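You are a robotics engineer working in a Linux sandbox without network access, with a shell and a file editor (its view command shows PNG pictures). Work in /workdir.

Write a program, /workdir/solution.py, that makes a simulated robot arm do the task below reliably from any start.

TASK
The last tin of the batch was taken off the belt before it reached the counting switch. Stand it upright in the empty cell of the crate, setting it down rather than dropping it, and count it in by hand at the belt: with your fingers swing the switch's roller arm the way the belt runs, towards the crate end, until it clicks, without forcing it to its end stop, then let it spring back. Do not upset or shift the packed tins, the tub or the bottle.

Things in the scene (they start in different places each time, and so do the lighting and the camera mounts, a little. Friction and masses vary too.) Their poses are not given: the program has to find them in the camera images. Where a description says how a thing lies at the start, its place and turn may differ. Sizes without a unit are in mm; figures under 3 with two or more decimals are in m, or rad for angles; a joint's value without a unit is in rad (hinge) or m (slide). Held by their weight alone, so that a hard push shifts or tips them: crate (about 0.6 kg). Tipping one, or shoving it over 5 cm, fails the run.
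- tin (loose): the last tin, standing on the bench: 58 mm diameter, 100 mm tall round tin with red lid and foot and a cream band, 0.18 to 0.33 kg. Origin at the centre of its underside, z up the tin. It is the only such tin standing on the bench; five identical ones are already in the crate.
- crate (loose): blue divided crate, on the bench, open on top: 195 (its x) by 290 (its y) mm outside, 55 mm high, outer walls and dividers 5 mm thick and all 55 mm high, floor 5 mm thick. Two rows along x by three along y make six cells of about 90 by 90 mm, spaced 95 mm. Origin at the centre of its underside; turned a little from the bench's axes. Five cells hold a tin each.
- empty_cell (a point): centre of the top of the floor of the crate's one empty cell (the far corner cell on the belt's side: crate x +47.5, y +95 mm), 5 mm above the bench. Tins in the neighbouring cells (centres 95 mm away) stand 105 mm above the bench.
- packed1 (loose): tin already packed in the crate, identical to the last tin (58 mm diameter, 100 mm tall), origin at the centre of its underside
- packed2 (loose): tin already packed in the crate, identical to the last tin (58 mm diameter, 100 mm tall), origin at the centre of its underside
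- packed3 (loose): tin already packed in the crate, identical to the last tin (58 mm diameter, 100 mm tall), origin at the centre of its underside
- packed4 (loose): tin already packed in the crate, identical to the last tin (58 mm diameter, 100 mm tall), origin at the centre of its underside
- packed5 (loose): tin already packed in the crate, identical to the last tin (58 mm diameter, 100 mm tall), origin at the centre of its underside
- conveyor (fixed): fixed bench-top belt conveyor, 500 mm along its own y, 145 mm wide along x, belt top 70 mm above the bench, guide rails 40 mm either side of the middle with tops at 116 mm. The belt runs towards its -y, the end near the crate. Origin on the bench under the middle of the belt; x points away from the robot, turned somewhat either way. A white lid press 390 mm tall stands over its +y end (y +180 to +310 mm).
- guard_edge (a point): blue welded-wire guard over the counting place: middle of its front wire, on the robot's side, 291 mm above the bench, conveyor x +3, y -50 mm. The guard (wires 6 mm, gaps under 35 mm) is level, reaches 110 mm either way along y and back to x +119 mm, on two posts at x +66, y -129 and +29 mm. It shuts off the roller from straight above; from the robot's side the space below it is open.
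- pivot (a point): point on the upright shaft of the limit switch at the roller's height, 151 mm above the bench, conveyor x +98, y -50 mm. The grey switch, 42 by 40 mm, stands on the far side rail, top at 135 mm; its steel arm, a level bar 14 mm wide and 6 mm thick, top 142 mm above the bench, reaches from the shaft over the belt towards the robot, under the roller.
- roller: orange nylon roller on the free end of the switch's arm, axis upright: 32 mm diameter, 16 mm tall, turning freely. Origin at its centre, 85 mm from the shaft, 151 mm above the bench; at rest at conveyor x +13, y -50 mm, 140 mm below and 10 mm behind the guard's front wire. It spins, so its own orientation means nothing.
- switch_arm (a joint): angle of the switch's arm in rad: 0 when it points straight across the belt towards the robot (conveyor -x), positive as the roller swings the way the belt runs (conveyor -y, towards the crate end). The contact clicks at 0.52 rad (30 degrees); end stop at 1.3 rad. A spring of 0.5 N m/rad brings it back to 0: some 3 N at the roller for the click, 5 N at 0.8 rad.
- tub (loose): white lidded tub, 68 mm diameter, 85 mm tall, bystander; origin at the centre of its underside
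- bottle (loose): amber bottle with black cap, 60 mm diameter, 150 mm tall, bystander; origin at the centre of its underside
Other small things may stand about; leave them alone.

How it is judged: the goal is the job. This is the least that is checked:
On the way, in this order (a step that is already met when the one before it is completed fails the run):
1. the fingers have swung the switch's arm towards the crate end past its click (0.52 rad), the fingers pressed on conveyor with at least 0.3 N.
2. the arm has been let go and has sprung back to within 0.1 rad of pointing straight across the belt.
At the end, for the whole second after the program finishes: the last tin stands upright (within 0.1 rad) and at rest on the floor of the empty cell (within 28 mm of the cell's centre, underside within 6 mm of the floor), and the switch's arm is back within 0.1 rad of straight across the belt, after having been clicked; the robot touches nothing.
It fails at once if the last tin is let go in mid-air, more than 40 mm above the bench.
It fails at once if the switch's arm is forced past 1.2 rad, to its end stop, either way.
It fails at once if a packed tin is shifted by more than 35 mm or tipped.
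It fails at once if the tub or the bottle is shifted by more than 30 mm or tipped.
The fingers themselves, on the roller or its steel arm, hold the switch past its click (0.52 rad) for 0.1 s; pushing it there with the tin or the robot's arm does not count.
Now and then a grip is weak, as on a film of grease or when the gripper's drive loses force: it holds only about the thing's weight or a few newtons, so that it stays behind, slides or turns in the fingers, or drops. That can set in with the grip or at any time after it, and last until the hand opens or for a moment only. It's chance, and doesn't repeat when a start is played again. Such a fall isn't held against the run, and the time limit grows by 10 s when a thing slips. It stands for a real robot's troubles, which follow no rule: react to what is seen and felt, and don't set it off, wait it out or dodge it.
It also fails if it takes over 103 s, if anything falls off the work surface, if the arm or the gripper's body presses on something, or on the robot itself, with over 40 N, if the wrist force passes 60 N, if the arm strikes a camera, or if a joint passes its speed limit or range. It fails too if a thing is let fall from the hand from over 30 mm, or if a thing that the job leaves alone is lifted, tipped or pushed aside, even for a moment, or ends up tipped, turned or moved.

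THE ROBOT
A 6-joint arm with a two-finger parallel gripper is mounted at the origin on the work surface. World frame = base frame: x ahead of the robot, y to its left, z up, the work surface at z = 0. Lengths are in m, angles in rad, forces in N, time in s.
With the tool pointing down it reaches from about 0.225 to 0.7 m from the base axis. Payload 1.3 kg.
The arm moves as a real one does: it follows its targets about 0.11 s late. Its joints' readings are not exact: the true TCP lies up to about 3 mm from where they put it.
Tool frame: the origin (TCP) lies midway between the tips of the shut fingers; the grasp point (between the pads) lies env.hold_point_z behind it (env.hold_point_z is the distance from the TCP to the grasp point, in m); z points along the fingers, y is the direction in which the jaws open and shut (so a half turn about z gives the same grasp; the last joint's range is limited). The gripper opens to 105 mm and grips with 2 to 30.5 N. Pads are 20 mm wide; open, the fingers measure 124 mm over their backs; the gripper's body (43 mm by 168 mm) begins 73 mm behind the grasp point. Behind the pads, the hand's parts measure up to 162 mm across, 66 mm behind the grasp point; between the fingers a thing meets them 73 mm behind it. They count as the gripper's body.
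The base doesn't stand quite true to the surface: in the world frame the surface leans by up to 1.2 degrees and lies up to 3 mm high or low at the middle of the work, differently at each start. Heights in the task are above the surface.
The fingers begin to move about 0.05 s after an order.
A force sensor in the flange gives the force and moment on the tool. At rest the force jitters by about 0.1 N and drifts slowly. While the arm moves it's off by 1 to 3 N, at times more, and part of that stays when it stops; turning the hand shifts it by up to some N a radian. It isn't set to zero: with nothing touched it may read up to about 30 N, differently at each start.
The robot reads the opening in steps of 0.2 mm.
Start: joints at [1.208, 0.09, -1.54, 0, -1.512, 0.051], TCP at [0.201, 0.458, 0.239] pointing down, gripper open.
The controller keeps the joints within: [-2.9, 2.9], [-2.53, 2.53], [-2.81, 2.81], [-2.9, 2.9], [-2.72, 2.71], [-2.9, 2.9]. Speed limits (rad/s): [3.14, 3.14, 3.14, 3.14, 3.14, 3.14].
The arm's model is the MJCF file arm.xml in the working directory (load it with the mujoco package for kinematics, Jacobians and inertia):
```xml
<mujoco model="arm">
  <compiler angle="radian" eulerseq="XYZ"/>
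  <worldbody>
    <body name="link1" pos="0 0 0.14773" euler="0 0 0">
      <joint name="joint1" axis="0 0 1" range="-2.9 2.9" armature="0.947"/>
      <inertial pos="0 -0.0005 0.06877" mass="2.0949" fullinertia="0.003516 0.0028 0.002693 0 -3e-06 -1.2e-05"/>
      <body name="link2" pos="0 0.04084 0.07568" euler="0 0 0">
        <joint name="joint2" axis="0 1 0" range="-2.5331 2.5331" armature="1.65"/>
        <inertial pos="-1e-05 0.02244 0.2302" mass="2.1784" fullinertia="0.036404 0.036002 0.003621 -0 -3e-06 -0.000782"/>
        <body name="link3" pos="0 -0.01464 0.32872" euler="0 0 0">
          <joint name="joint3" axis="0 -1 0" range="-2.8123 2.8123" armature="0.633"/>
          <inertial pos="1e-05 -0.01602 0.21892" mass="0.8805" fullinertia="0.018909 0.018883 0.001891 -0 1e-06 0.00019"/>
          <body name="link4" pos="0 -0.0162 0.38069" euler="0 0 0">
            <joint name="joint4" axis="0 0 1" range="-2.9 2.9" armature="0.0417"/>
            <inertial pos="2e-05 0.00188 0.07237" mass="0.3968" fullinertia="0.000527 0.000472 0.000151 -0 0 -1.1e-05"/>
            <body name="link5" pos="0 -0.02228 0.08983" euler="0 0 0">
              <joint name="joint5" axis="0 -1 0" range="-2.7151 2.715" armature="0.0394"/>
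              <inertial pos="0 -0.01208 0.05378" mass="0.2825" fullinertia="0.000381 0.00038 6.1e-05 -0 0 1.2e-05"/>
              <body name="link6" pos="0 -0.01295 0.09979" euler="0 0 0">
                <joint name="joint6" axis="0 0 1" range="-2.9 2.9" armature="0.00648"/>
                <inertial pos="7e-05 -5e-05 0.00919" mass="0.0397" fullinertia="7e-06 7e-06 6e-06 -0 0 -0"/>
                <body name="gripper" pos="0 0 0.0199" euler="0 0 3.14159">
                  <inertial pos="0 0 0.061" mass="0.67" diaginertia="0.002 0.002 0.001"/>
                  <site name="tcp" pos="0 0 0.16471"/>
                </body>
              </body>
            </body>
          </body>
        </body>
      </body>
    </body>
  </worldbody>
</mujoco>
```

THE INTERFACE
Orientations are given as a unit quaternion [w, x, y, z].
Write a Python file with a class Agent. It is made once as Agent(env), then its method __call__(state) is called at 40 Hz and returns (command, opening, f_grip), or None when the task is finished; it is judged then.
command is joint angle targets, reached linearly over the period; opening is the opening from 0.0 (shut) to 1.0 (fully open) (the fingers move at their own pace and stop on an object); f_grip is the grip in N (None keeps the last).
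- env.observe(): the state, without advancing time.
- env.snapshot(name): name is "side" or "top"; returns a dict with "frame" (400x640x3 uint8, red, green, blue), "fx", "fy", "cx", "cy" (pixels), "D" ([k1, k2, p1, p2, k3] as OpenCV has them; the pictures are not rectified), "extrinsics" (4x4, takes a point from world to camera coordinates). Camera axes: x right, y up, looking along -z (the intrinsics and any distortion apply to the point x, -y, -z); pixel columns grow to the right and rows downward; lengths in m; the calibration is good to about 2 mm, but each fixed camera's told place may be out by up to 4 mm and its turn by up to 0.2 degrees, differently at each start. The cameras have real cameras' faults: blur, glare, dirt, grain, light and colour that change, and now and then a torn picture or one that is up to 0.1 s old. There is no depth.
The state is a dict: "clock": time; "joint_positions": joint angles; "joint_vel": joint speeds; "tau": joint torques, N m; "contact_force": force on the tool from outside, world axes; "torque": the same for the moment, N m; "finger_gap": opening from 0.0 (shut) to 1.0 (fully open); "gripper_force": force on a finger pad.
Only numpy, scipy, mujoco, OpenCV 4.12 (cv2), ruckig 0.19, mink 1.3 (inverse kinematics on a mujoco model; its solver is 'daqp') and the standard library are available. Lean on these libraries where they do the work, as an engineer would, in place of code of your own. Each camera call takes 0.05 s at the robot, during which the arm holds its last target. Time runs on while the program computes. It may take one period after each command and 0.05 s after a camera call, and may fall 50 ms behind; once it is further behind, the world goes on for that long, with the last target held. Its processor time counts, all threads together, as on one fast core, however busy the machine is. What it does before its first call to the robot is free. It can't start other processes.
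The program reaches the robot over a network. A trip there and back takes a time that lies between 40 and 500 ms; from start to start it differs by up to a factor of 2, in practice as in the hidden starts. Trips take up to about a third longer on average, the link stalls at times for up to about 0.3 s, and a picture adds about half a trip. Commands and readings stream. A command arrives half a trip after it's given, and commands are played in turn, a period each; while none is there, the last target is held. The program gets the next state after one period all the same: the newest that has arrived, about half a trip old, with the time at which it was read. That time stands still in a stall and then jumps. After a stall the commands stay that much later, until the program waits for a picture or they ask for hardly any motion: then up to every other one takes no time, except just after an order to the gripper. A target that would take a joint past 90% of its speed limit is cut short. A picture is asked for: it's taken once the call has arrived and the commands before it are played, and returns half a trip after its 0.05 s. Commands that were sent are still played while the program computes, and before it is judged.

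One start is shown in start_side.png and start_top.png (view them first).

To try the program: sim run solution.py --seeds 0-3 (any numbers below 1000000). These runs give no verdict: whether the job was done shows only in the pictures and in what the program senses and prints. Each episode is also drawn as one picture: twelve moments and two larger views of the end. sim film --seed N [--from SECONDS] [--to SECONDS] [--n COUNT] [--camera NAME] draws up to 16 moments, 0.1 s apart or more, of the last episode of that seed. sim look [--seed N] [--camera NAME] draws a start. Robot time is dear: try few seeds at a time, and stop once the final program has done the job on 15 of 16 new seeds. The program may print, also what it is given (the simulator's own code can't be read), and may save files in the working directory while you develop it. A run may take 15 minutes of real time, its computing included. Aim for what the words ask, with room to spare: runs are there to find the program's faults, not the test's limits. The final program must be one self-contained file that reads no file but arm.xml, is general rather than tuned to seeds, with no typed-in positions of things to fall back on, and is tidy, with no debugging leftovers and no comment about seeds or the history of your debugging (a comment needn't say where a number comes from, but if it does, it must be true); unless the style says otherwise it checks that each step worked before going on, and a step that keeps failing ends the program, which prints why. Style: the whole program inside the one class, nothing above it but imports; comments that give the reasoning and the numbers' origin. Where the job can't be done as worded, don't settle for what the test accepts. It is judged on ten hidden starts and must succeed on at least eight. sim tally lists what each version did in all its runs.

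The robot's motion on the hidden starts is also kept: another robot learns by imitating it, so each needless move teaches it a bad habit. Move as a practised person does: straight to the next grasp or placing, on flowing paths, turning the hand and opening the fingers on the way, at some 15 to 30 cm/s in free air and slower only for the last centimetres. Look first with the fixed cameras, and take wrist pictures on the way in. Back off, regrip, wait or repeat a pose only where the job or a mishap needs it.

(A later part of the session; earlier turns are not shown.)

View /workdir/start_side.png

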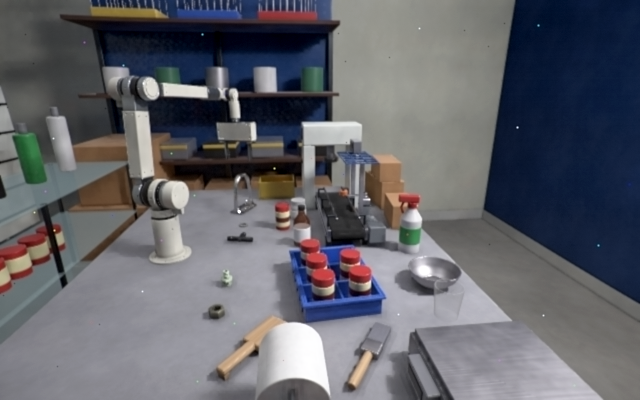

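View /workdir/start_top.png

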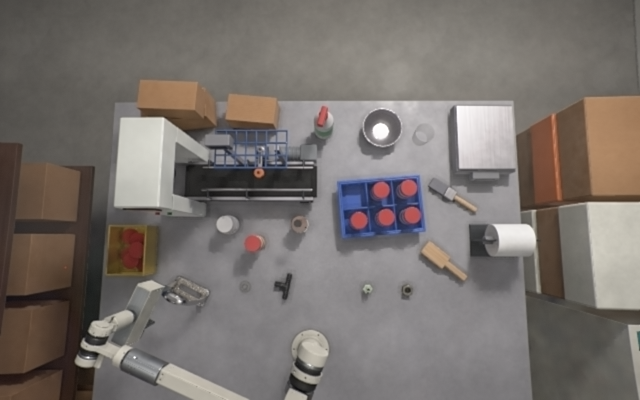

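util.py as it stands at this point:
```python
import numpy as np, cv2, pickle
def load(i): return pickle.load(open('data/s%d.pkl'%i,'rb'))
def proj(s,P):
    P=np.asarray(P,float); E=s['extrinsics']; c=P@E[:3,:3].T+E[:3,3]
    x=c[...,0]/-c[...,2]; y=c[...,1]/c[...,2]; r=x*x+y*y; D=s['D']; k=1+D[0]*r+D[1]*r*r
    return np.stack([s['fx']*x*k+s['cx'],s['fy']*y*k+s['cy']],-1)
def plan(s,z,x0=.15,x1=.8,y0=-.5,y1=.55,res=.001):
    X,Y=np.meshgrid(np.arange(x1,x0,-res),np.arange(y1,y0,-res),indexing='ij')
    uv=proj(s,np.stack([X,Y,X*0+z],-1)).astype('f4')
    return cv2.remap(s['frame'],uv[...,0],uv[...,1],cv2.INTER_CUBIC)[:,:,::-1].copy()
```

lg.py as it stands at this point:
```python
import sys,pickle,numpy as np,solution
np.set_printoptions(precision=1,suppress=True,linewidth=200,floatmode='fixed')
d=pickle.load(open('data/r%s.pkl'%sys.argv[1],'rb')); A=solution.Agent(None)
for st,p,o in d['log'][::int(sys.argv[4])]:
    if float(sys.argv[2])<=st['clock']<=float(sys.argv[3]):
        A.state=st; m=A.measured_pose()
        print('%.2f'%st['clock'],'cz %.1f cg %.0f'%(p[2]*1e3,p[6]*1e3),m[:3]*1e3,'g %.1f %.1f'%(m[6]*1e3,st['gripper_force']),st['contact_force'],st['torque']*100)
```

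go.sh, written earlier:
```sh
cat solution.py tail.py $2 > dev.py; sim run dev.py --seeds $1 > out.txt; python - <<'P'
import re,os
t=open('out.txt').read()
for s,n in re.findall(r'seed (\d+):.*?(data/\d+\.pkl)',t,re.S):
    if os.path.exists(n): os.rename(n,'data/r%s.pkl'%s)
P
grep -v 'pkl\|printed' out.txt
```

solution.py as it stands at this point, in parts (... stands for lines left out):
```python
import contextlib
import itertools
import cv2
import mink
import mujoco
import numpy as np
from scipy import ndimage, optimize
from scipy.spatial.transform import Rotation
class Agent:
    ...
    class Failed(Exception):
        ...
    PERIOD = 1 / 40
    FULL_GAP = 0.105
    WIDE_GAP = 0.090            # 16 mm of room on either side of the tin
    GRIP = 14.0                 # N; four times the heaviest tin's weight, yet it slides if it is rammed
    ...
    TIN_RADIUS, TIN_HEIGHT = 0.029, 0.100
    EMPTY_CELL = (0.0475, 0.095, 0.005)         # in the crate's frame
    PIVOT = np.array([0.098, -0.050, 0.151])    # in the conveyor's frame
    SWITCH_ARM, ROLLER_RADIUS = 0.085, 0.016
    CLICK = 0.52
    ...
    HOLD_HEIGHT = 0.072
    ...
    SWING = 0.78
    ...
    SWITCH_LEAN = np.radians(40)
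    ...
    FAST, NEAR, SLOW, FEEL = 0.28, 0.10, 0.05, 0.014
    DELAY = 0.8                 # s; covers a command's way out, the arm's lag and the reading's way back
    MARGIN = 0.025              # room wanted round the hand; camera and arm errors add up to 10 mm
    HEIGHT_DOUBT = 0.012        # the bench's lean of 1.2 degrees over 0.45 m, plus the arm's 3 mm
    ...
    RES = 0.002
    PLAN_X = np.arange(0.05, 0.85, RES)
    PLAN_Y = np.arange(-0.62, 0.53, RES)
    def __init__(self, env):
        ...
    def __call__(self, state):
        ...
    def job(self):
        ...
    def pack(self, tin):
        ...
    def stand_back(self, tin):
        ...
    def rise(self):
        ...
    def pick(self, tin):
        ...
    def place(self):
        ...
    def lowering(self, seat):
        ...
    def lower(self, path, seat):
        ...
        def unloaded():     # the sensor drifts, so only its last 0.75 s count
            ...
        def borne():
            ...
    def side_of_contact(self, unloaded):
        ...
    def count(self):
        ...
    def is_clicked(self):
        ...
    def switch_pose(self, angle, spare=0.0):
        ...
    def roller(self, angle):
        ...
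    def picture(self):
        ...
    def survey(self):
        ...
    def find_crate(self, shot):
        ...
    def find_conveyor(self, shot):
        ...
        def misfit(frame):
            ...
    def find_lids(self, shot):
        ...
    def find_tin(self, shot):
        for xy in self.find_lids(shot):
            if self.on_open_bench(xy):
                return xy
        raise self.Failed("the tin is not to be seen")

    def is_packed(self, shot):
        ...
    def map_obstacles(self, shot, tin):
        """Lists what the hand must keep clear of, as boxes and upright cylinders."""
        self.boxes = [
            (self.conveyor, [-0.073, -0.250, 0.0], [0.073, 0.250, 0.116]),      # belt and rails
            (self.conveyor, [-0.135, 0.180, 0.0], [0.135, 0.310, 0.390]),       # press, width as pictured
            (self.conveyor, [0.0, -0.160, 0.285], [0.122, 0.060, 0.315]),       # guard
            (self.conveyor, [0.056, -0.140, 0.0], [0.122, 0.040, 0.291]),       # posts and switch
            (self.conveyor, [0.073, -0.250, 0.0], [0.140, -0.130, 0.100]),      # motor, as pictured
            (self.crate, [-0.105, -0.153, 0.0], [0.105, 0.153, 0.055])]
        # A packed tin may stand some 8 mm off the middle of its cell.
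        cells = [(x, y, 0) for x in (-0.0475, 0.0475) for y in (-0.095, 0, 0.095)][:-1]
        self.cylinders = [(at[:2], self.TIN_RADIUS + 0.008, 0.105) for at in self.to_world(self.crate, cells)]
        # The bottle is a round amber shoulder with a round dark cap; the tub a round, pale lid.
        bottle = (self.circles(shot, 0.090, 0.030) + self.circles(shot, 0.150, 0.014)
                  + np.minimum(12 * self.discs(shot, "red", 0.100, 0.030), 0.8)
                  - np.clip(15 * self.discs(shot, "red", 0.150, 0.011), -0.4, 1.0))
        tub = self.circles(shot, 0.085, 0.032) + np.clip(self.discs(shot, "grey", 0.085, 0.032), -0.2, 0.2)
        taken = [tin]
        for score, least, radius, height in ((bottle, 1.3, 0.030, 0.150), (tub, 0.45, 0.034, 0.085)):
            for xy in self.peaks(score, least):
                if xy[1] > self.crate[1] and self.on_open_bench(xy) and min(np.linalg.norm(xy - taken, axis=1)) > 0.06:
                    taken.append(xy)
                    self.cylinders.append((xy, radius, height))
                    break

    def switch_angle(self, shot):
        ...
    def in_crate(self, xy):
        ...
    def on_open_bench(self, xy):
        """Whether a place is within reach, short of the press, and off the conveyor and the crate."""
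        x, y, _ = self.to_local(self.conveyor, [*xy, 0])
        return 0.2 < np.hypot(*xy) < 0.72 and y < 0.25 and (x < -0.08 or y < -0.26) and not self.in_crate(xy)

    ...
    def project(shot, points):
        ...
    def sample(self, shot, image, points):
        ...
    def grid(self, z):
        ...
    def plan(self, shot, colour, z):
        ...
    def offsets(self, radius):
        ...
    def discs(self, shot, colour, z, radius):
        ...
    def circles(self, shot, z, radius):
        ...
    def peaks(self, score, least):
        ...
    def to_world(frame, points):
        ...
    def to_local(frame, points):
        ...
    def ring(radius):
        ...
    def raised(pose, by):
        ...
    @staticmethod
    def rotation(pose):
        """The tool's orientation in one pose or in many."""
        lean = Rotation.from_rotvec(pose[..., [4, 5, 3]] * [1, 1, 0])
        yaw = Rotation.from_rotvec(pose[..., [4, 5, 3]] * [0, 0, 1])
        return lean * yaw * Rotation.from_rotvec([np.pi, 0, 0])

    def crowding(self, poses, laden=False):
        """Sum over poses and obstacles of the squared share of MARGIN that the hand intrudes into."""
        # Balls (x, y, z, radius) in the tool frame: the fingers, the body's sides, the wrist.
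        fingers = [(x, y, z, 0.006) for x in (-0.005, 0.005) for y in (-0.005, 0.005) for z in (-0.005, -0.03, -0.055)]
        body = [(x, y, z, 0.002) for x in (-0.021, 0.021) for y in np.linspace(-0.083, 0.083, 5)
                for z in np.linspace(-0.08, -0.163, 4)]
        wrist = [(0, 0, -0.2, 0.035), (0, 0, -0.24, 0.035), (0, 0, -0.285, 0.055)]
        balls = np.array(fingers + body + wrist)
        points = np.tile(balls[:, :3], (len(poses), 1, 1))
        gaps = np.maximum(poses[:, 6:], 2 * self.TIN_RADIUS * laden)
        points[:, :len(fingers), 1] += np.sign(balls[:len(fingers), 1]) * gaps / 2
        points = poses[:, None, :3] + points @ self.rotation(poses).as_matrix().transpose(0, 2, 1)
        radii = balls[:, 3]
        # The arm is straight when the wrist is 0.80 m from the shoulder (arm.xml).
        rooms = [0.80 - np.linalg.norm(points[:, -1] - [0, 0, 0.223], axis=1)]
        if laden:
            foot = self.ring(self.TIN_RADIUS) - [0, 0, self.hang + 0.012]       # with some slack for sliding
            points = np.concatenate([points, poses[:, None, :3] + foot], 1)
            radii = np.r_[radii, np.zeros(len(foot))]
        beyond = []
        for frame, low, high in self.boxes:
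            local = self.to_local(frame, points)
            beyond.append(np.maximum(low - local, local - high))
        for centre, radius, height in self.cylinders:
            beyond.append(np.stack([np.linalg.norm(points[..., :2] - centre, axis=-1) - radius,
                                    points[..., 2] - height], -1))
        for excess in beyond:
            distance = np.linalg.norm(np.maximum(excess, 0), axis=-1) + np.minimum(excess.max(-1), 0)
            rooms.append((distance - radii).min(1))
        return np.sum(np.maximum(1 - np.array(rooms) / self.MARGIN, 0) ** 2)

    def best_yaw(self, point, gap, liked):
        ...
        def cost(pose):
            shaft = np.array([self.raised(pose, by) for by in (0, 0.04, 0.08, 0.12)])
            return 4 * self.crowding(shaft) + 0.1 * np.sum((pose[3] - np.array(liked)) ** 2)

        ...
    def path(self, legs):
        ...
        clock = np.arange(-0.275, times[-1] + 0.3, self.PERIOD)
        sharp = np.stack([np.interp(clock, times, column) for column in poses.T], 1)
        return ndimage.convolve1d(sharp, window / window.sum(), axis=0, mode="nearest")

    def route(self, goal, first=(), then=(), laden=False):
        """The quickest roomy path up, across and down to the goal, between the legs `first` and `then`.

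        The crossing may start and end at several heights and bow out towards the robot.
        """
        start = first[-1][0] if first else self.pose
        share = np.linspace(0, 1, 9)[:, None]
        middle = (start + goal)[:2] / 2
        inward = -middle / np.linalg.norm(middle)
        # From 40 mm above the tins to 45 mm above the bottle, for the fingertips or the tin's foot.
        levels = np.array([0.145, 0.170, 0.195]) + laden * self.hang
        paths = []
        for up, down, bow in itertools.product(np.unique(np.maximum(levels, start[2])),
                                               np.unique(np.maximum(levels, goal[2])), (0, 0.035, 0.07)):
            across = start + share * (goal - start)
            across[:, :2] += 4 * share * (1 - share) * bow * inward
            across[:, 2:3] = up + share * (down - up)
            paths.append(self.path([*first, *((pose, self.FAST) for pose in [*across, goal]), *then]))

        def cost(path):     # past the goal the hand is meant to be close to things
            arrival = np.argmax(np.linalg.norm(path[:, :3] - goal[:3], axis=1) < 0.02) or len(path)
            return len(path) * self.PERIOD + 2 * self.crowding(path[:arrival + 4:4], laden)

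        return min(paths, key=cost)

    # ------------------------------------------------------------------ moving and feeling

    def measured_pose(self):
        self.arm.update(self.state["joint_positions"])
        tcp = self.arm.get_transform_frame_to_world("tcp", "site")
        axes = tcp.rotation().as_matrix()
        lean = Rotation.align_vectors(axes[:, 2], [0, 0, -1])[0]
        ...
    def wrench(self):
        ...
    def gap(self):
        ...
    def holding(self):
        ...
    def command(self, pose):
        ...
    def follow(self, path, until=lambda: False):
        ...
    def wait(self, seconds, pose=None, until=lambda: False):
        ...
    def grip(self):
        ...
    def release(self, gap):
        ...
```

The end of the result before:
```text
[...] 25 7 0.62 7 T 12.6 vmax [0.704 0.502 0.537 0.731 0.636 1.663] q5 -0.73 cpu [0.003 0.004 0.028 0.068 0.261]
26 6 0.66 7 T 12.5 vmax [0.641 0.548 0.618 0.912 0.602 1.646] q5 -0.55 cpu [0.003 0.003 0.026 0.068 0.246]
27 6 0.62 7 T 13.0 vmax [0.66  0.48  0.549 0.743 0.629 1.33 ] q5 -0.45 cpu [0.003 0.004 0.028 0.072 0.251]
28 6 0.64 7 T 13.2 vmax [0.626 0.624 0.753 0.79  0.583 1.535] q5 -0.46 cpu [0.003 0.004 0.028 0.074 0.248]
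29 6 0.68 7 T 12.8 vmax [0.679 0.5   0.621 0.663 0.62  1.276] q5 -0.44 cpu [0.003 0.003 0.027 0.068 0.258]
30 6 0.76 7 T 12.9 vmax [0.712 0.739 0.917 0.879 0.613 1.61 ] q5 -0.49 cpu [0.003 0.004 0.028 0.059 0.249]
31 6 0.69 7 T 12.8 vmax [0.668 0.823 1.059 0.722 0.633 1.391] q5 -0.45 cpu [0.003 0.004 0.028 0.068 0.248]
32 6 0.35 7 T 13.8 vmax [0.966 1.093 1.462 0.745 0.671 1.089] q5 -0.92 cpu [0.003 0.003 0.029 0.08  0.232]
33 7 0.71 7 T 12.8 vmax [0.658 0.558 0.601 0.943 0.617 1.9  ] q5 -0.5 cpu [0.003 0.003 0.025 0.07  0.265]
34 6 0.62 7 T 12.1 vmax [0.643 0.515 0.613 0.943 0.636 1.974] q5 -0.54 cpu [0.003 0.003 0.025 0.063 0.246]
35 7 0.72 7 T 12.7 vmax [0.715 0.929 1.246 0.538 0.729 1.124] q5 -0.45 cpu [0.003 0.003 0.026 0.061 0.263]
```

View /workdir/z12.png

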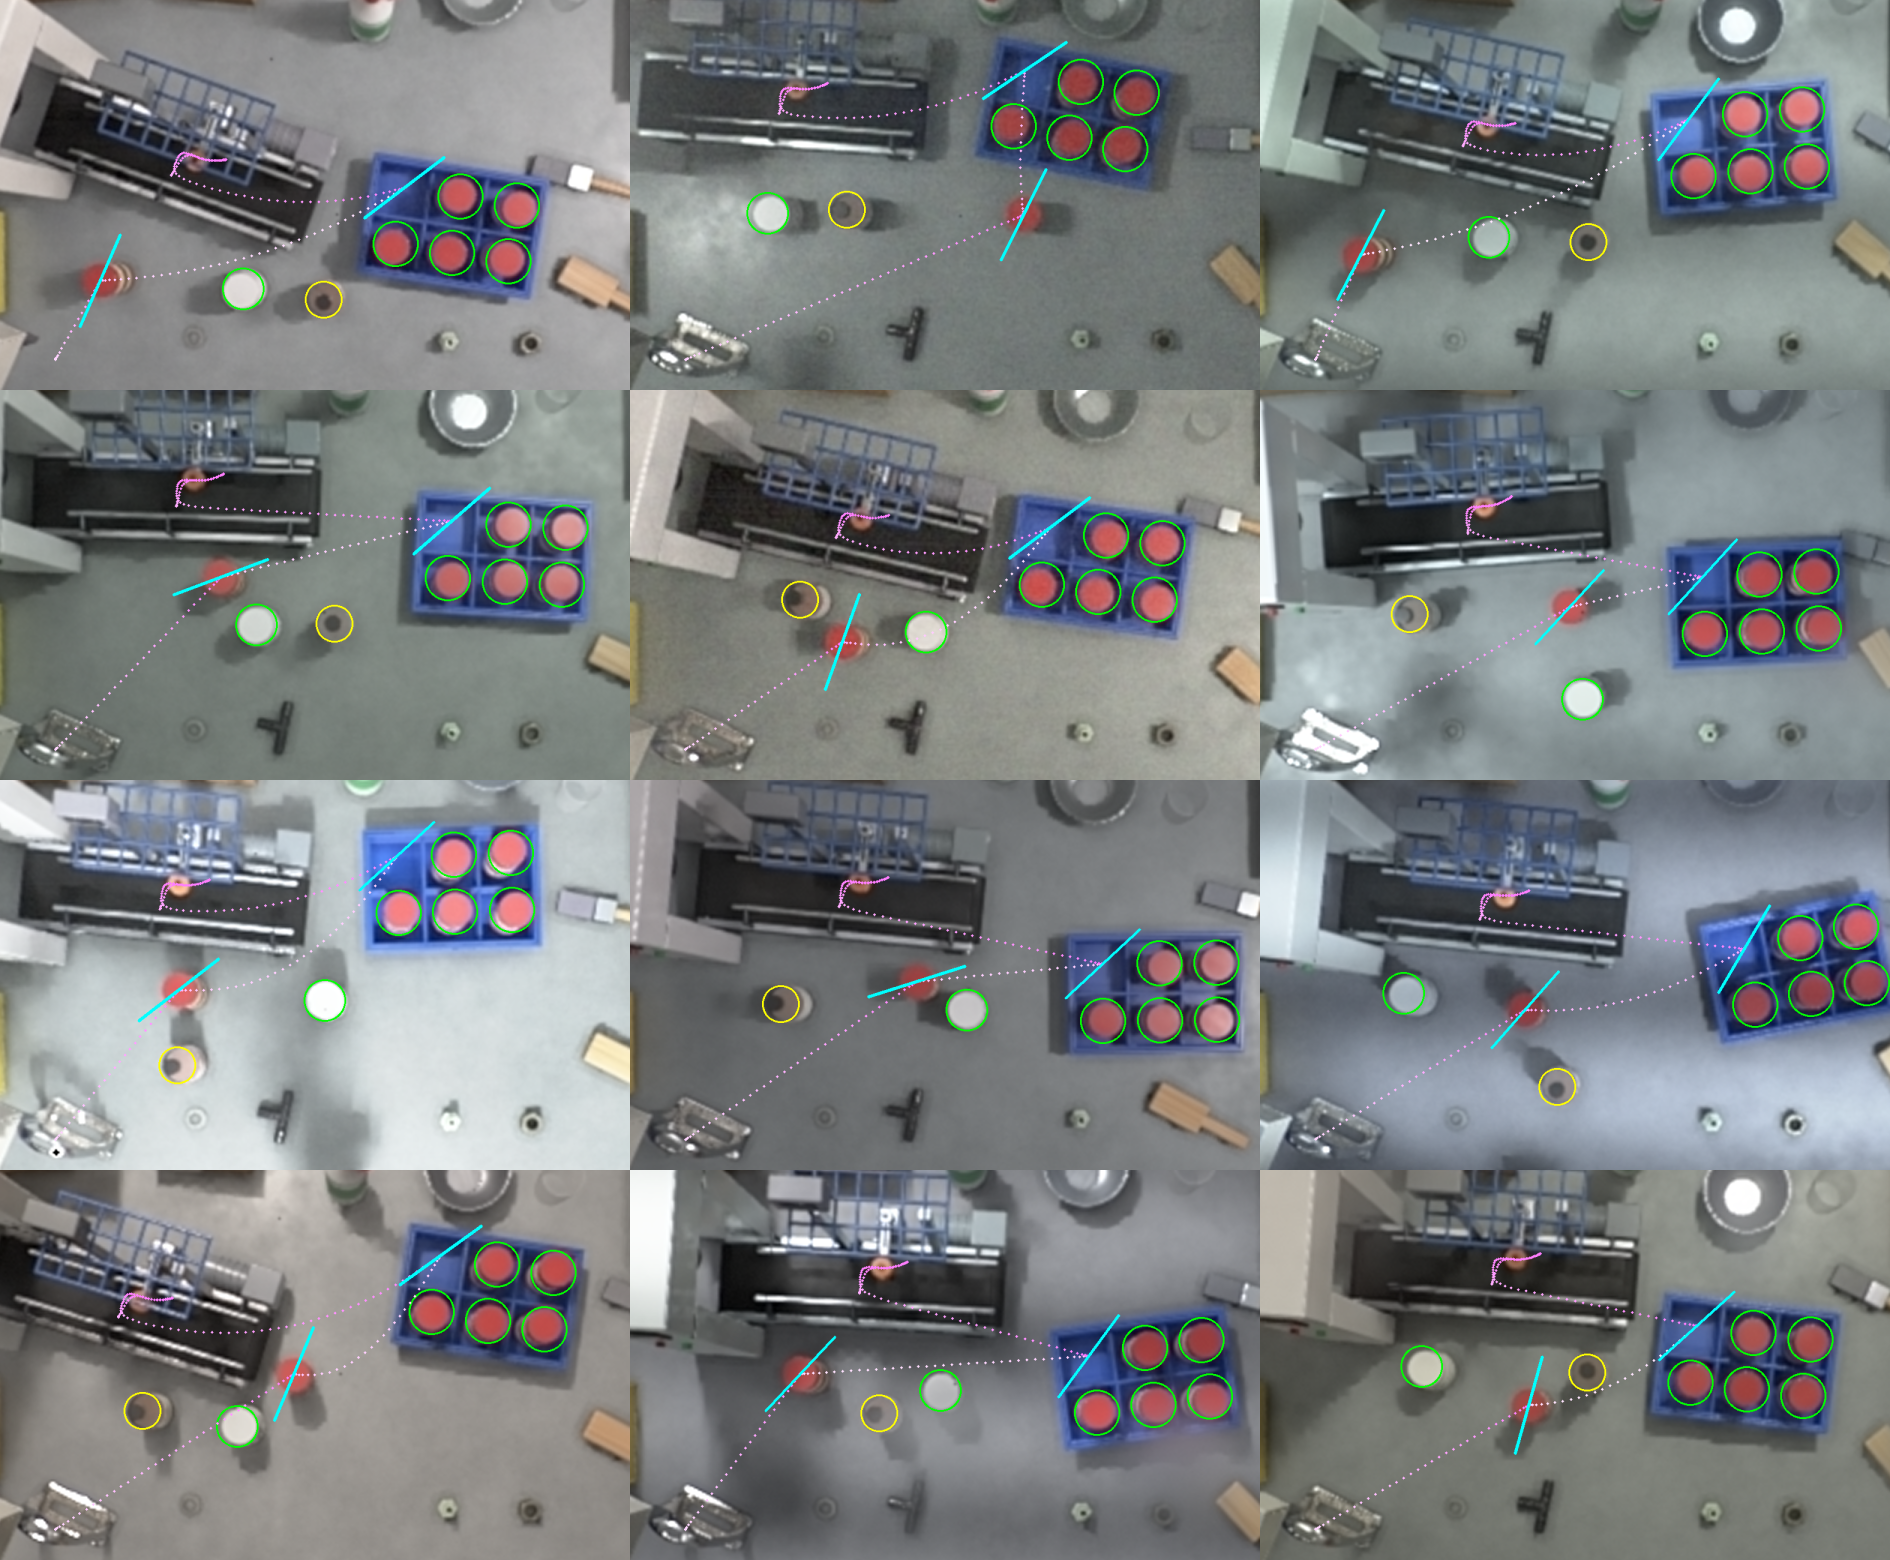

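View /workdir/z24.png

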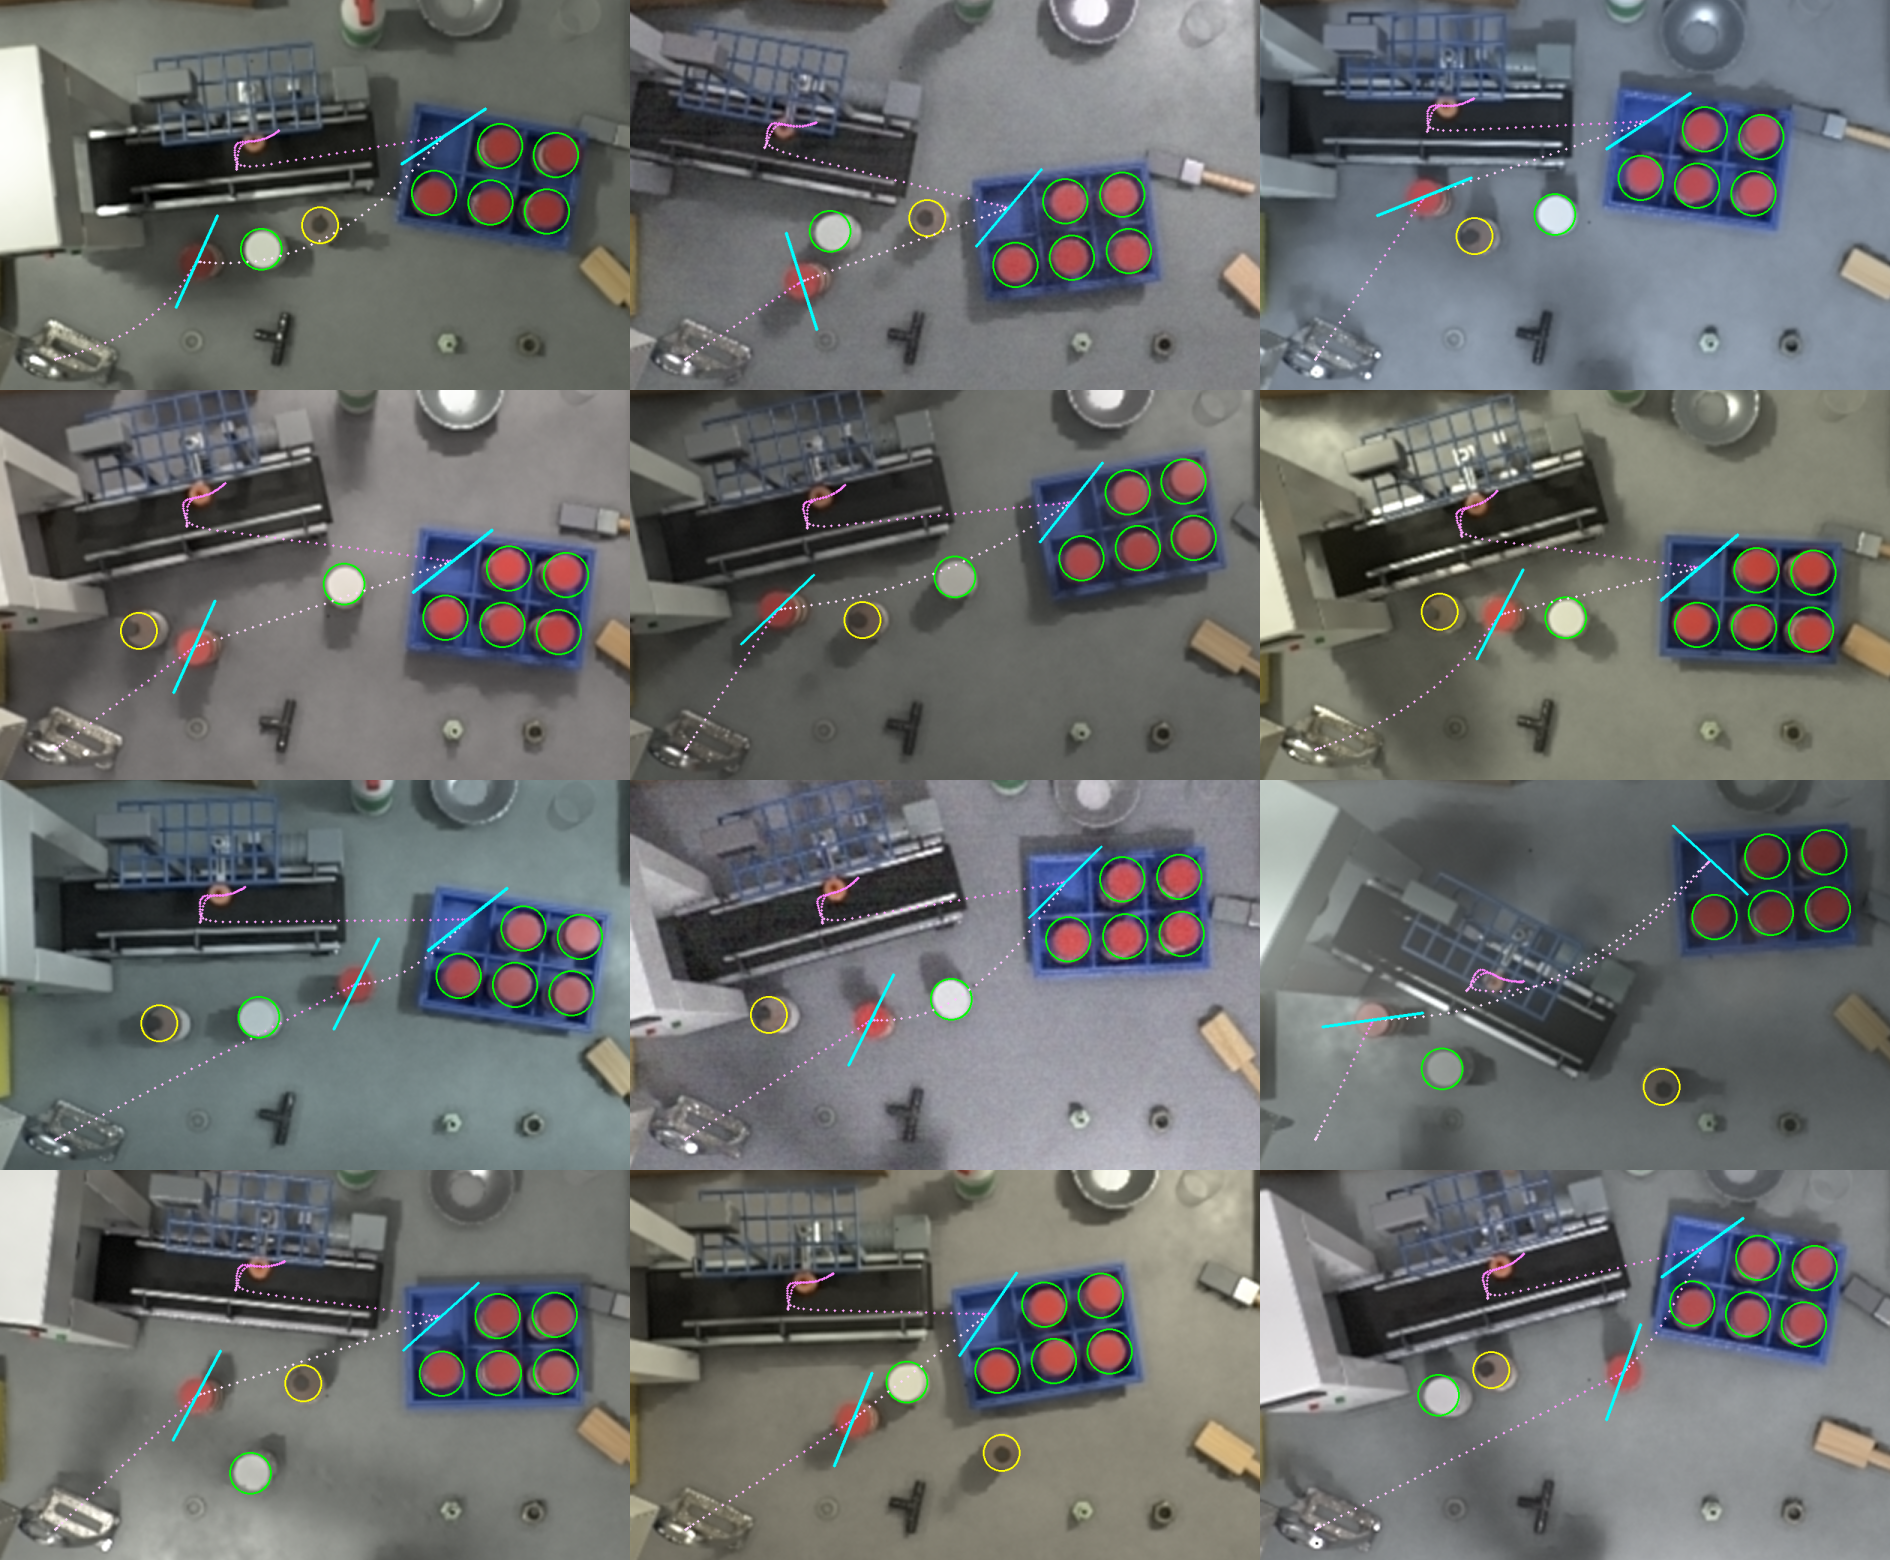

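```bash
cd /workdir; python - <<'E'
s=open('solution.py').read()
s=s.replace('''    def crowding(self, poses, laden=False):
        """Sum over poses and obstacles of the squared share of MARGIN that the hand intrudes into."""''','''    def rooms(self, poses, laden=False):
        """The hand's distance from the end of its reach and from each obstacle (rows) in each pose."""''')
s=s.replace('''        return np.sum(np.maximum(1 - np.array(rooms) / self.MARGIN, 0) ** 2)
''','''        return np.array(rooms)

    def crowding(self, rooms):
        """A cost for having less room than MARGIN."""
        return np.sum(np.maximum(1 - rooms / self.MARGIN, 0) ** 2)
''')
s=s.replace("self.crowding(shaft)","self.crowding(self.rooms(shaft))")
a=s.index("        paths = []\n"); b=s.index("    # ------------------------------------------------------------------ moving")
s=s[:a]+'''        heights = list(itertools.product(*(np.unique(np.maximum(levels, end[2])) for end in (start, goal))))
        # No path can have more room than its ends have.
        enough = np.minimum(self.rooms(np.array([self.pose, goal]), laden).min(1), self.MARGIN) - 0.004
        options = []
        for bow in (0, 0.035, 0.07, 0.11, 0.15, 0.2, 0.25):
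            for up, down in heights:
                across = start + share * (goal - start)
                across[:, :2] += 4 * share * (1 - share) * bow * inward
                across[:, 2:3] = up + share * (down - up)
                path = self.path([*first, *((pose, self.FAST) for pose in [*across, goal]), *then])
                # Past the goal the hand is meant to be close to things.
                arrival = np.argmax(np.linalg.norm(path[:, :3] - goal[:3], axis=1) < 0.025) or len(path)
                rooms = self.rooms(path[:arrival + 3:3], laden)
                options.append((len(path) * self.PERIOD + 2 * self.crowding(rooms), max(enough - rooms.min(1)), path))
            _, lack, path = min(options, key=lambda option: option[0])
            if lack <= 0:
                break
        if lack > 0.02:
            raise self.Failed("there is no clear way for the hand")
        return path

'''+s[b:]
s=s.replace("and bow out towards the robot.","and bows towards the robot as far as it must.")
s=s.replace("if xy[1] > self.crate[1] and self.on_open_bench","if self.on_open_bench")
s=s.replace('''"""Whether a place is within reach, short of the press, and off the conveyor and the crate."""''','''"""Whether a place is within reach, between the press and the crate, and on neither it nor the belt."""''')
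s=s.replace("        return 0.2 < np.hypot(*xy) < 0.72 and y < 0.25 and (x < -0.08 or y < -0.26) and not self.in_crate(xy)","        between = y < 0.25 and xy[1] > self.crate[1]\n        return 0.2 < np.hypot(*xy) < 0.72 and between and (x < -0.08 or y < -0.26) and not self.in_crate(xy)")
open('solution.py','w').write(s)
E
cat > mix.py <<'E'
from util import *
import solution,time
np.set_printoptions(precision=0,suppress=True,linewidth=200)
class Env:
    hold_point_z=.0115
    def __init__(s,d): s.d=d; s.k=0
    def snapshot(s,n): s.k+=1; return s.d[n][s.k%2]
S=[]
for i in range(36):
    d=load(i); A=solution.Agent(Env(d)); A.state=d['st']; A.tin=A.survey(); S.append(A)
names='reach belt press guard posts motor crate p p p p p bottle tub'.split()
rng=np.random.default_rng(0); n=0; TT=[]
for i,j in [(i,i) for i in range(36)]+list(rng.integers(0,36,(350,2))):
    a,b=S[i],S[j]; A=solution.Agent(Env(None)); A.conveyor=a.conveyor; A.crate=b.crate; A.boxes=a.boxes[:5]+b.boxes[5:]; A.cylinders=b.cylinders[:5]+a.cylinders[5:]
    pts=[[*a.tin,0]]+[[*c[0],0] for c in a.cylinders[5:]]+list(A.to_world(a.conveyor,[[-.07,-.24,0],[.03,-.24,0],[.13,-.24,0]]))
    if i!=j and np.any(np.all(abs(A.to_local(b.crate,pts)[:,:2])<[.16,.205],1)): continue
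    A.state=a.state; A.pose=A.measured_pose(); n+=1; out=[]
    try:
        t=time.process_time()
        g=A.best_yaw([*a.tin,A.hang],.09,[A.pose[3]]); p=A.route(A.raised(g,.055),then=[(g,.1)]); out.append(A.rooms(p).min(1)); g[6]=0; A.pose=g
        s=A.best_yaw(A.to_world(A.crate,A.EMPTY_CELL)+[0,0,A.hang],.076,[g[3],A.conveyor[2]]); s[6]=0
        p=A.route(A.raised(s,.065),then=A.lowering(s),laden=True); r=A.rooms(p,True).min(1); r[6]=1; out.append(r); s[6]=.076; A.pose=s
        be=A.switch_pose(0,.017); o=be.copy(); o[:3]-=.07*A.rotation(be).apply([0,0,1])
        p=A.route(o,first=[A.rise()],then=[(be,.13),(A.switch_pose(.78),.1)]); r=A.rooms(p).min(1); r[6]=1; out.append(r); TT.append(time.process_time()-t)
    except A.Failed as e: print(i,j,e,len(out)); continue
    bad=[(k,names[m],round(r[m]*1e3)) for k,r in enumerate(out) for m in range(len(r)) if r[m]<(.015 if names[m]!='p' else .009)]
    if bad: print(i,j,bad)
print(n,np.percentile(TT,[50,90,100])*1e3)
E
python mix.py
```

```text
296 [116. 175. 428.]
```

```bash
cd /workdir; cat > inj1.py <<'E'
    def place(s):
        c=s.crate.copy(); s.crate=c+[0,.022,0]; r=yield from super().place(); s.crate=c; return r
    def side_of_contact(s,u):
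        r=super().side_of_contact(u); print('side',r,(s.wrench()-u).round(2)); return r
E
cat > inj2.py <<'E'
    def pick(s,t):
        s.hang+=.02; r=yield from super().pick(t); s.hang-=.02; return r
E
bash go.sh 32; bash go.sh 4; bash go.sh 17 inj1.py; bash go.sh 24 inj2.py
```

```text
seed 32: ran (21.02 s, 0.52 s of it while the program computed)
  peaks (forces smoothed over 0.04 s; joint_speed as a share of its limit): {'wrist_N': 14.74, 'joint_speed': 0.48}
    stop at [ 1. -0.  2.] t 10.8 True; angle 0.62; angle 0.03; Done: the tin stands in its cell and has been counted.
    cell offset mm [3. 3.]
seed 32 drawn, picture: /workdir/pics/film_47_32.png
1 run
seed 4: ran (18.74 s, 0.23 s of it while the program computed)
  peaks (forces smoothed over 0.04 s; joint_speed as a share of its limit): {'wrist_N': 18.7, 'joint_speed': 0.49}
    stop at [0. 0. 1.] t 9.3 True; angle 0.74; angle 0.02; Done: the tin stands in its cell and has been counted.
    cell offset mm [2. 0.]
seed 4 drawn, picture: /workdir/pics/film_48_4.png
1 run
seed 17: ran (15.14 s, 0.21 s of it while the program computed)
  peaks (forces smoothed over 0.04 s; joint_speed as a share of its limit): {'wrist_N': 35.7, 'joint_speed': 0.22}
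    stop at [ 1. -0. 47.] t 7.6 True; The tin met a wall of the crate.
    side [0.35223633 0.93591109] [-4.7  -7.03 37.64 -0.82  0.75 -0.08]
    stop at [ 2. -1. 50.] t 10.2 True; The tin met a wall of the crate.
    side [-0.10230546  0.99475303] [-4.73 -4.87 32.9  -0.07  1.09  0.04]
    stop at [ 2. -1. 49.] t 12.7 True; The tin met a wall of the crate.
    side [0.74052413 0.67202978] [-0.11 -1.28  0.56 -0.21 -0.01  0.01]
    Stopped: the tin does not go into its cell
    cell offset mm [-90. -24.]
seed 17 drawn, picture: /workdir/pics/film_49_17.png
1 run
seed 24: ran (17.3 s, 0.2 s of it while the program computed)
  peaks (forces smoothed over 0.04 s; joint_speed as a share of its limit): {'wrist_N': 19.53, 'joint_speed': 0.51}
    stop at [ 0. -0. 15.] t 8.3 True; angle 0.66; angle -0.01; Done: the tin stands in its cell and has been counted.
    cell offset mm [-4.  3.]
seed 24 drawn, picture: /workdir/pics/film_50_24.png
1 run
```

```bash
cd /workdir; python lg.py 17 7.2 13.5 5; sim film --seed 17 --from 7 --to 13 --n 12 --camera side
```

View /workdir/pics/film_49_17.png

```text
picture: /workdir/pics/part_0_17.png
Traceback (most recent call last):
  File "/workdir/lg.py", line 3, in <module>
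    d=pickle.load(open('data/r%s.pkl'%sys.argv[1],'rb')); A=solution.Agent(None)
                                                            ~~~~~~~~~~~~~~^^^^^^
  File "/workdir/solution.py", line 60, in __init__
    self.hang = self.HOLD_HEIGHT - env.hold_point_z     # from the TCP down to the held tin's foot
                                   ^^^^^^^^^^^^^^^^
AttributeError: 'NoneType' object has no attribute 'hold_point_z'
```

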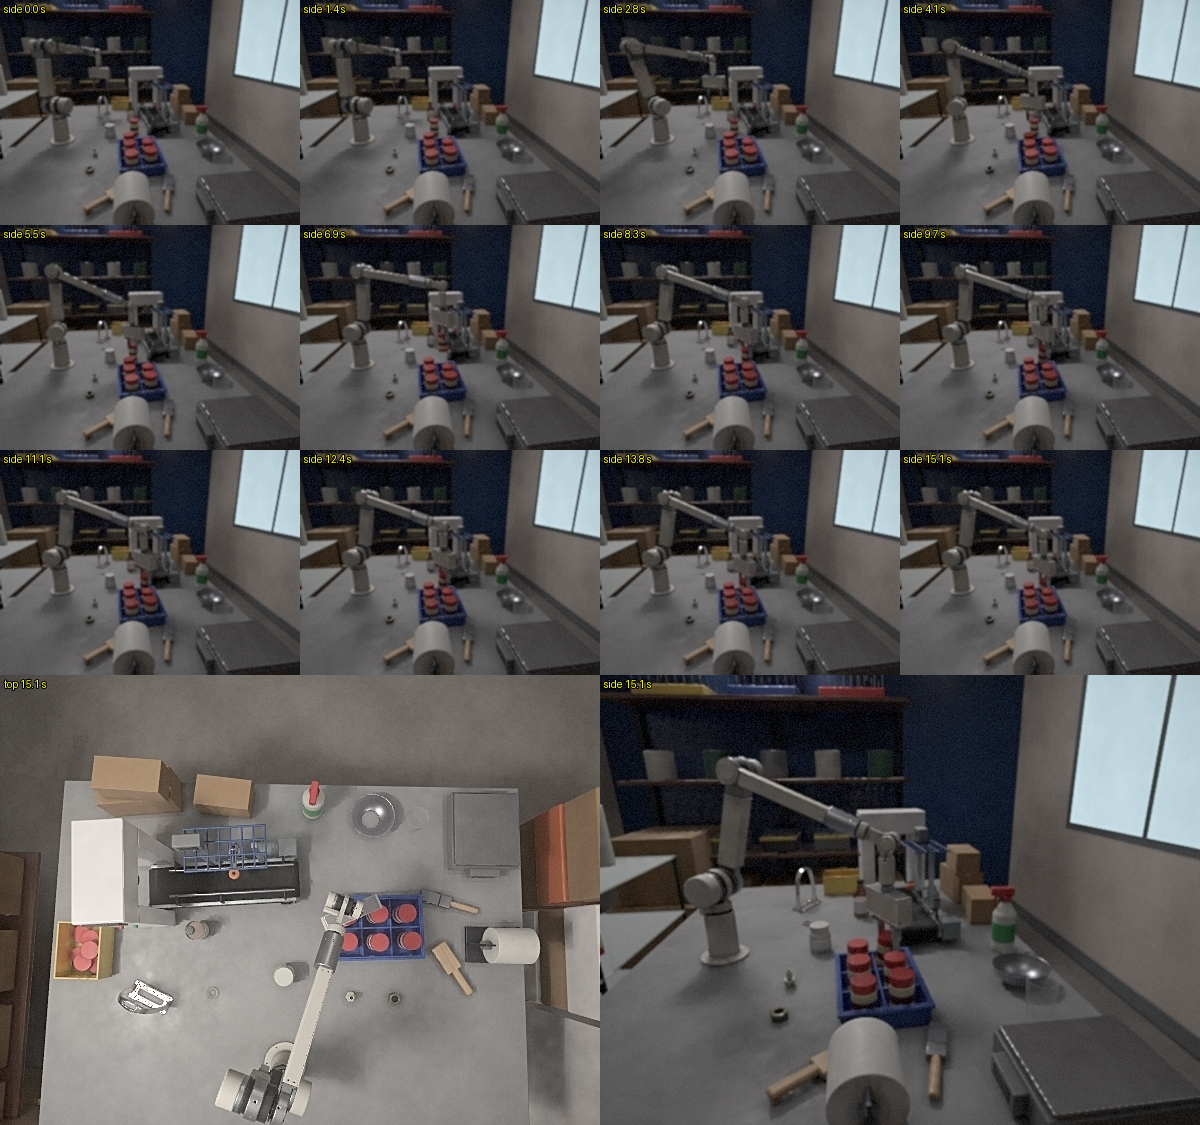

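```bash
cd /workdir; sed -i "s/Agent(None)/Agent(type('E',(),dict(hold_point_z=.0115)))/" lg.py; python lg.py 17 7.2 13.5 5
```

```text
7.25 cz 96.5 cg 0 [ 487.7 -165.3  130.1] g 57.7 14.0 [ 9.7  1.1 -5.3] [ 6.2 43.3 39.4]
7.37 cz 90.3 cg 0 [ 488.2 -165.5  121.2] g 57.7 14.0 [ 9.8  0.8 -5.9] [ 9.3 40.7 36.7]
7.45 cz 84.1 cg 0 [ 488.6 -165.6  116.8] g 57.7 14.0 [10.1  1.1 -5.0] [ 8.1 40.5 37.0]
7.62 cz 81.7 cg 0 [ 490.3 -166.0  112.4] g 57.7 14.1 [ 5.2  3.5 12.3] [ 88.5 144.9  43.2]
7.75 cz 81.7 cg 0 [ 493.7 -167.1  111.9] g 58.0 14.2 [ 2.8  1.9 22.0] [ 83.7 170.2  43.6]
7.79 cz 81.7 cg 0 [ 494.9 -167.5  111.5] g 58.2 14.3 [ 3.6  2.0 22.5] [ 75.8 158.7  38.7]
7.91 cz 81.7 cg 0 [ 497.8 -169.6  109.7] g 59.3 14.5 [ 4.7 -0.6 26.4] [ 11.4 135.8  35.9]
8.12 cz 81.7 cg 0 [ 501.9 -173.8  105.4] g 62.6 15.0 [ 6.2 -6.7 31.3] [-95.2  93.3  22.6]
8.22 cz 81.7 cg 0 [ 502.2 -174.3  105.0] g 62.9 15.2 [ 5.7 -6.4 31.6] [-84.5 109.4  27.4]
8.29 cz 81.7 cg 0 [ 502.2 -174.3  104.9] g 62.9 15.3 [ 5.1 -6.1 32.6] [-77.2 114.9  28.6]
8.47 cz 81.8 cg 0 [ 502.2 -174.3  104.9] g 62.9 15.3 [ 5.0 -5.9 32.4] [-75.6 118.3  28.7]
8.62 cz 84.0 cg 0 [ 502.2 -174.3  104.9] g 62.9 15.3 [ 5.5 -6.0 32.5] [-76.6 118.3  29.6]
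8.76 cz 90.8 cg 0 [ 502.2 -174.3  104.9] g 62.9 15.3 [ 5.2 -5.9 32.3] [-76.3 117.6  29.1]
8.87 cz 101.6 cg 0 [ 502.2 -174.3  104.9] g 62.9 15.3 [ 5.1 -5.9 32.2] [-76.4 117.8  29.5]
8.99 cz 112.0 cg 0 [ 502.2 -174.3  104.9] g 62.9 15.3 [ 5.1 -5.8 32.6] [-76.2 116.9  29.1]
9.10 cz 118.0 cg 0 [ 501.9 -174.3  105.0] g 62.9 14.9 [ 9.5 -8.1 29.6] [-122.8   37.5   21.1]
9.25 cz 118.6 cg 0 [ 498.2 -172.8  105.4] g 62.7 13.9 [14.7 -4.6 12.3] [-94.3 -42.6  33.4]
9.36 cz 115.3 cg 0 [ 491.8 -169.8  105.9] g 62.7 13.4 [11.3 -0.5 -1.5] [-13.8  16.4  36.0]
9.48 cz 109.8 cg 0 [ 486.0 -167.6  108.0] g 62.7 13.2 [ 9.7  1.0 -5.6] [ 7.5 42.2 37.6]
9.63 cz 103.6 cg 0 [ 484.3 -169.4  113.7] g 62.7 13.2 [ 9.3  0.9 -6.1] [11.8 38.2 36.8]
9.72 cz 97.3 cg 0 [ 484.3 -172.2  115.5] g 62.7 13.2 [ 9.4  0.1 -5.8] [13.1 37.9 35.5]
9.84 cz 91.1 cg 0 [ 484.5 -175.5  115.5] g 62.7 13.2 [10.2  0.3 -4.9] [ 7.2 38.7 36.4]
9.94 cz 84.8 cg 0 [ 486.3 -177.1  115.1] g 62.7 13.2 [ 9.3  1.1 -4.4] [ 2.0 36.7 34.9]
10.14 cz 79.8 cg 0 [ 485.3 -177.6  105.1] g 62.7 14.0 [ 5.6 -0.7  7.7] [-13.5 124.1  44.6]
10.23 cz 79.8 cg 0 [ 487.3 -178.9  104.2] g 62.9 14.5 [ 4.6 -0.4 13.6] [ 18.0 146.2  47.3]
10.35 cz 79.8 cg 0 [ 490.0 -179.9  103.8] g 63.0 15.5 [ 1.2  0.5 23.9] [ 64.6 197.1  50.8]
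10.47 cz 79.8 cg 0 [ 493.7 -181.9  102.0] g 64.3 15.7 [ 5.0 -3.1 25.6] [ 12.7 147.9  40.3]
10.63 cz 79.8 cg 0 [ 495.3 -183.4  100.1] g 65.7 16.3 [ 4.3 -3.9 28.4] [ 10.1 156.0  41.5]
10.76 cz 79.8 cg 0 [ 495.5 -183.5  100.0] g 65.8 16.1 [ 4.9 -4.3 27.5] [ -1.7 145.2  40.0]
10.88 cz 79.8 cg 0 [ 495.5 -183.5   99.9] g 65.8 16.2 [ 4.9 -4.0 27.2] [ -0.4 148.2  40.6]
11.02 cz 79.8 cg 0 [ 495.5 -183.5   99.9] g 65.8 16.2 [ 4.8 -4.0 27.3] [ -0.4 147.6  41.1]
11.14 cz 80.9 cg 0 [ 495.5 -183.6   99.9] g 65.8 16.2 [ 4.7 -4.1 27.4] [  0.0 147.7  40.8]
11.27 cz 85.6 cg 0 [ 495.5 -183.5  100.0] g 65.8 16.2 [ 4.5 -4.0 27.3] [  0.8 147.0  39.9]
11.33 cz 95.1 cg 0 [ 495.5 -183.6   99.9] g 65.8 16.2 [ 4.8 -4.0 27.4] [  0.0 147.5  39.6]
11.46 cz 105.7 cg 0 [ 495.5 -183.6   99.9] g 65.8 16.2 [ 5.0 -4.3 27.5] [ -0.7 147.5  40.1]
11.62 cz 112.5 cg 0 [ 495.4 -183.5   99.9] g 65.8 15.9 [ 6.1 -4.9 25.9] [-20.1 115.7  34.9]
11.74 cz 113.8 cg 0 [ 494.2 -183.4  100.2] g 65.5 14.2 [13.7 -8.1 14.8] [-118.3  -22.4   28.9]
11.88 cz 111.0 cg 0 [ 487.5 -180.5  101.0] g 65.3 13.2 [12.4 -0.8 -0.4] [-20.6  12.8  36.5]
12.01 cz 105.7 cg 0 [ 481.9 -178.1  102.8] g 65.3 12.9 [ 9.5  0.8 -5.3] [10.1 41.6 37.1]
12.11 cz 99.5 cg 0 [ 482.2 -179.5  107.4] g 65.3 12.9 [10.1  0.7 -5.2] [ 7.9 37.8 36.2]
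12.26 cz 93.3 cg 0 [ 484.6 -184.7  112.6] g 65.3 12.9 [10.0  1.8 -5.1] [ 4.0 37.4 37.7]
12.38 cz 87.0 cg 0 [ 485.3 -187.5  112.2] g 65.3 12.9 [ 9.7  1.1 -5.6] [ 5.6 39.9 36.6]
12.49 cz 80.8 cg 0 [ 487.1 -189.0  108.3] g 65.3 12.9 [ 9.5  1.3 -5.3] [ 4.8 38.5 36.8]
12.62 cz 74.5 cg 0 [ 487.1 -189.2  100.9] g 65.3 12.9 [ 9.3  0.5 -4.9] [ 7.1 38.4 35.5]
12.75 cz 73.3 cg 0 [ 488.6 -190.4   97.7] g 65.3 12.9 [11.6  0.9 -3.2] [-5.3 22.4 36.5]
12.87 cz 73.3 cg 0 [ 485.9 -189.6   88.7] g 65.0 12.9 [10.2  0.8 -5.5] [-12.4  38.1  36.6]
13.01 cz 73.3 cg 0 [ 485.1 -189.3   80.5] g 64.8 12.9 [10.3 -0.1 -4.7] [-13.5  37.1  38.2]
13.14 cz 73.3 cg 0 [ 484.9 -189.3   74.4] g 64.8 12.9 [10.4 -0.7 -5.0] [-19.3  32.5  37.7]
13.27 cz 73.3 cg 0 [ 485.0 -189.2   73.1] g 64.8 12.9 [ 9.8 -0.2 -5.0] [-16.9  36.9  36.5]
13.36 cz 73.3 cg 0 [ 485.1 -189.2   73.1] g 64.8 12.9 [ 9.7 -0.4 -4.9] [-13.7  39.4  38.0]
13.49 cz 73.3 cg 0 [ 485.1 -189.2   73.1] g 64.8 12.9 [ 9.7 -0.3 -4.5] [-14.5  37.6  37.9]
```

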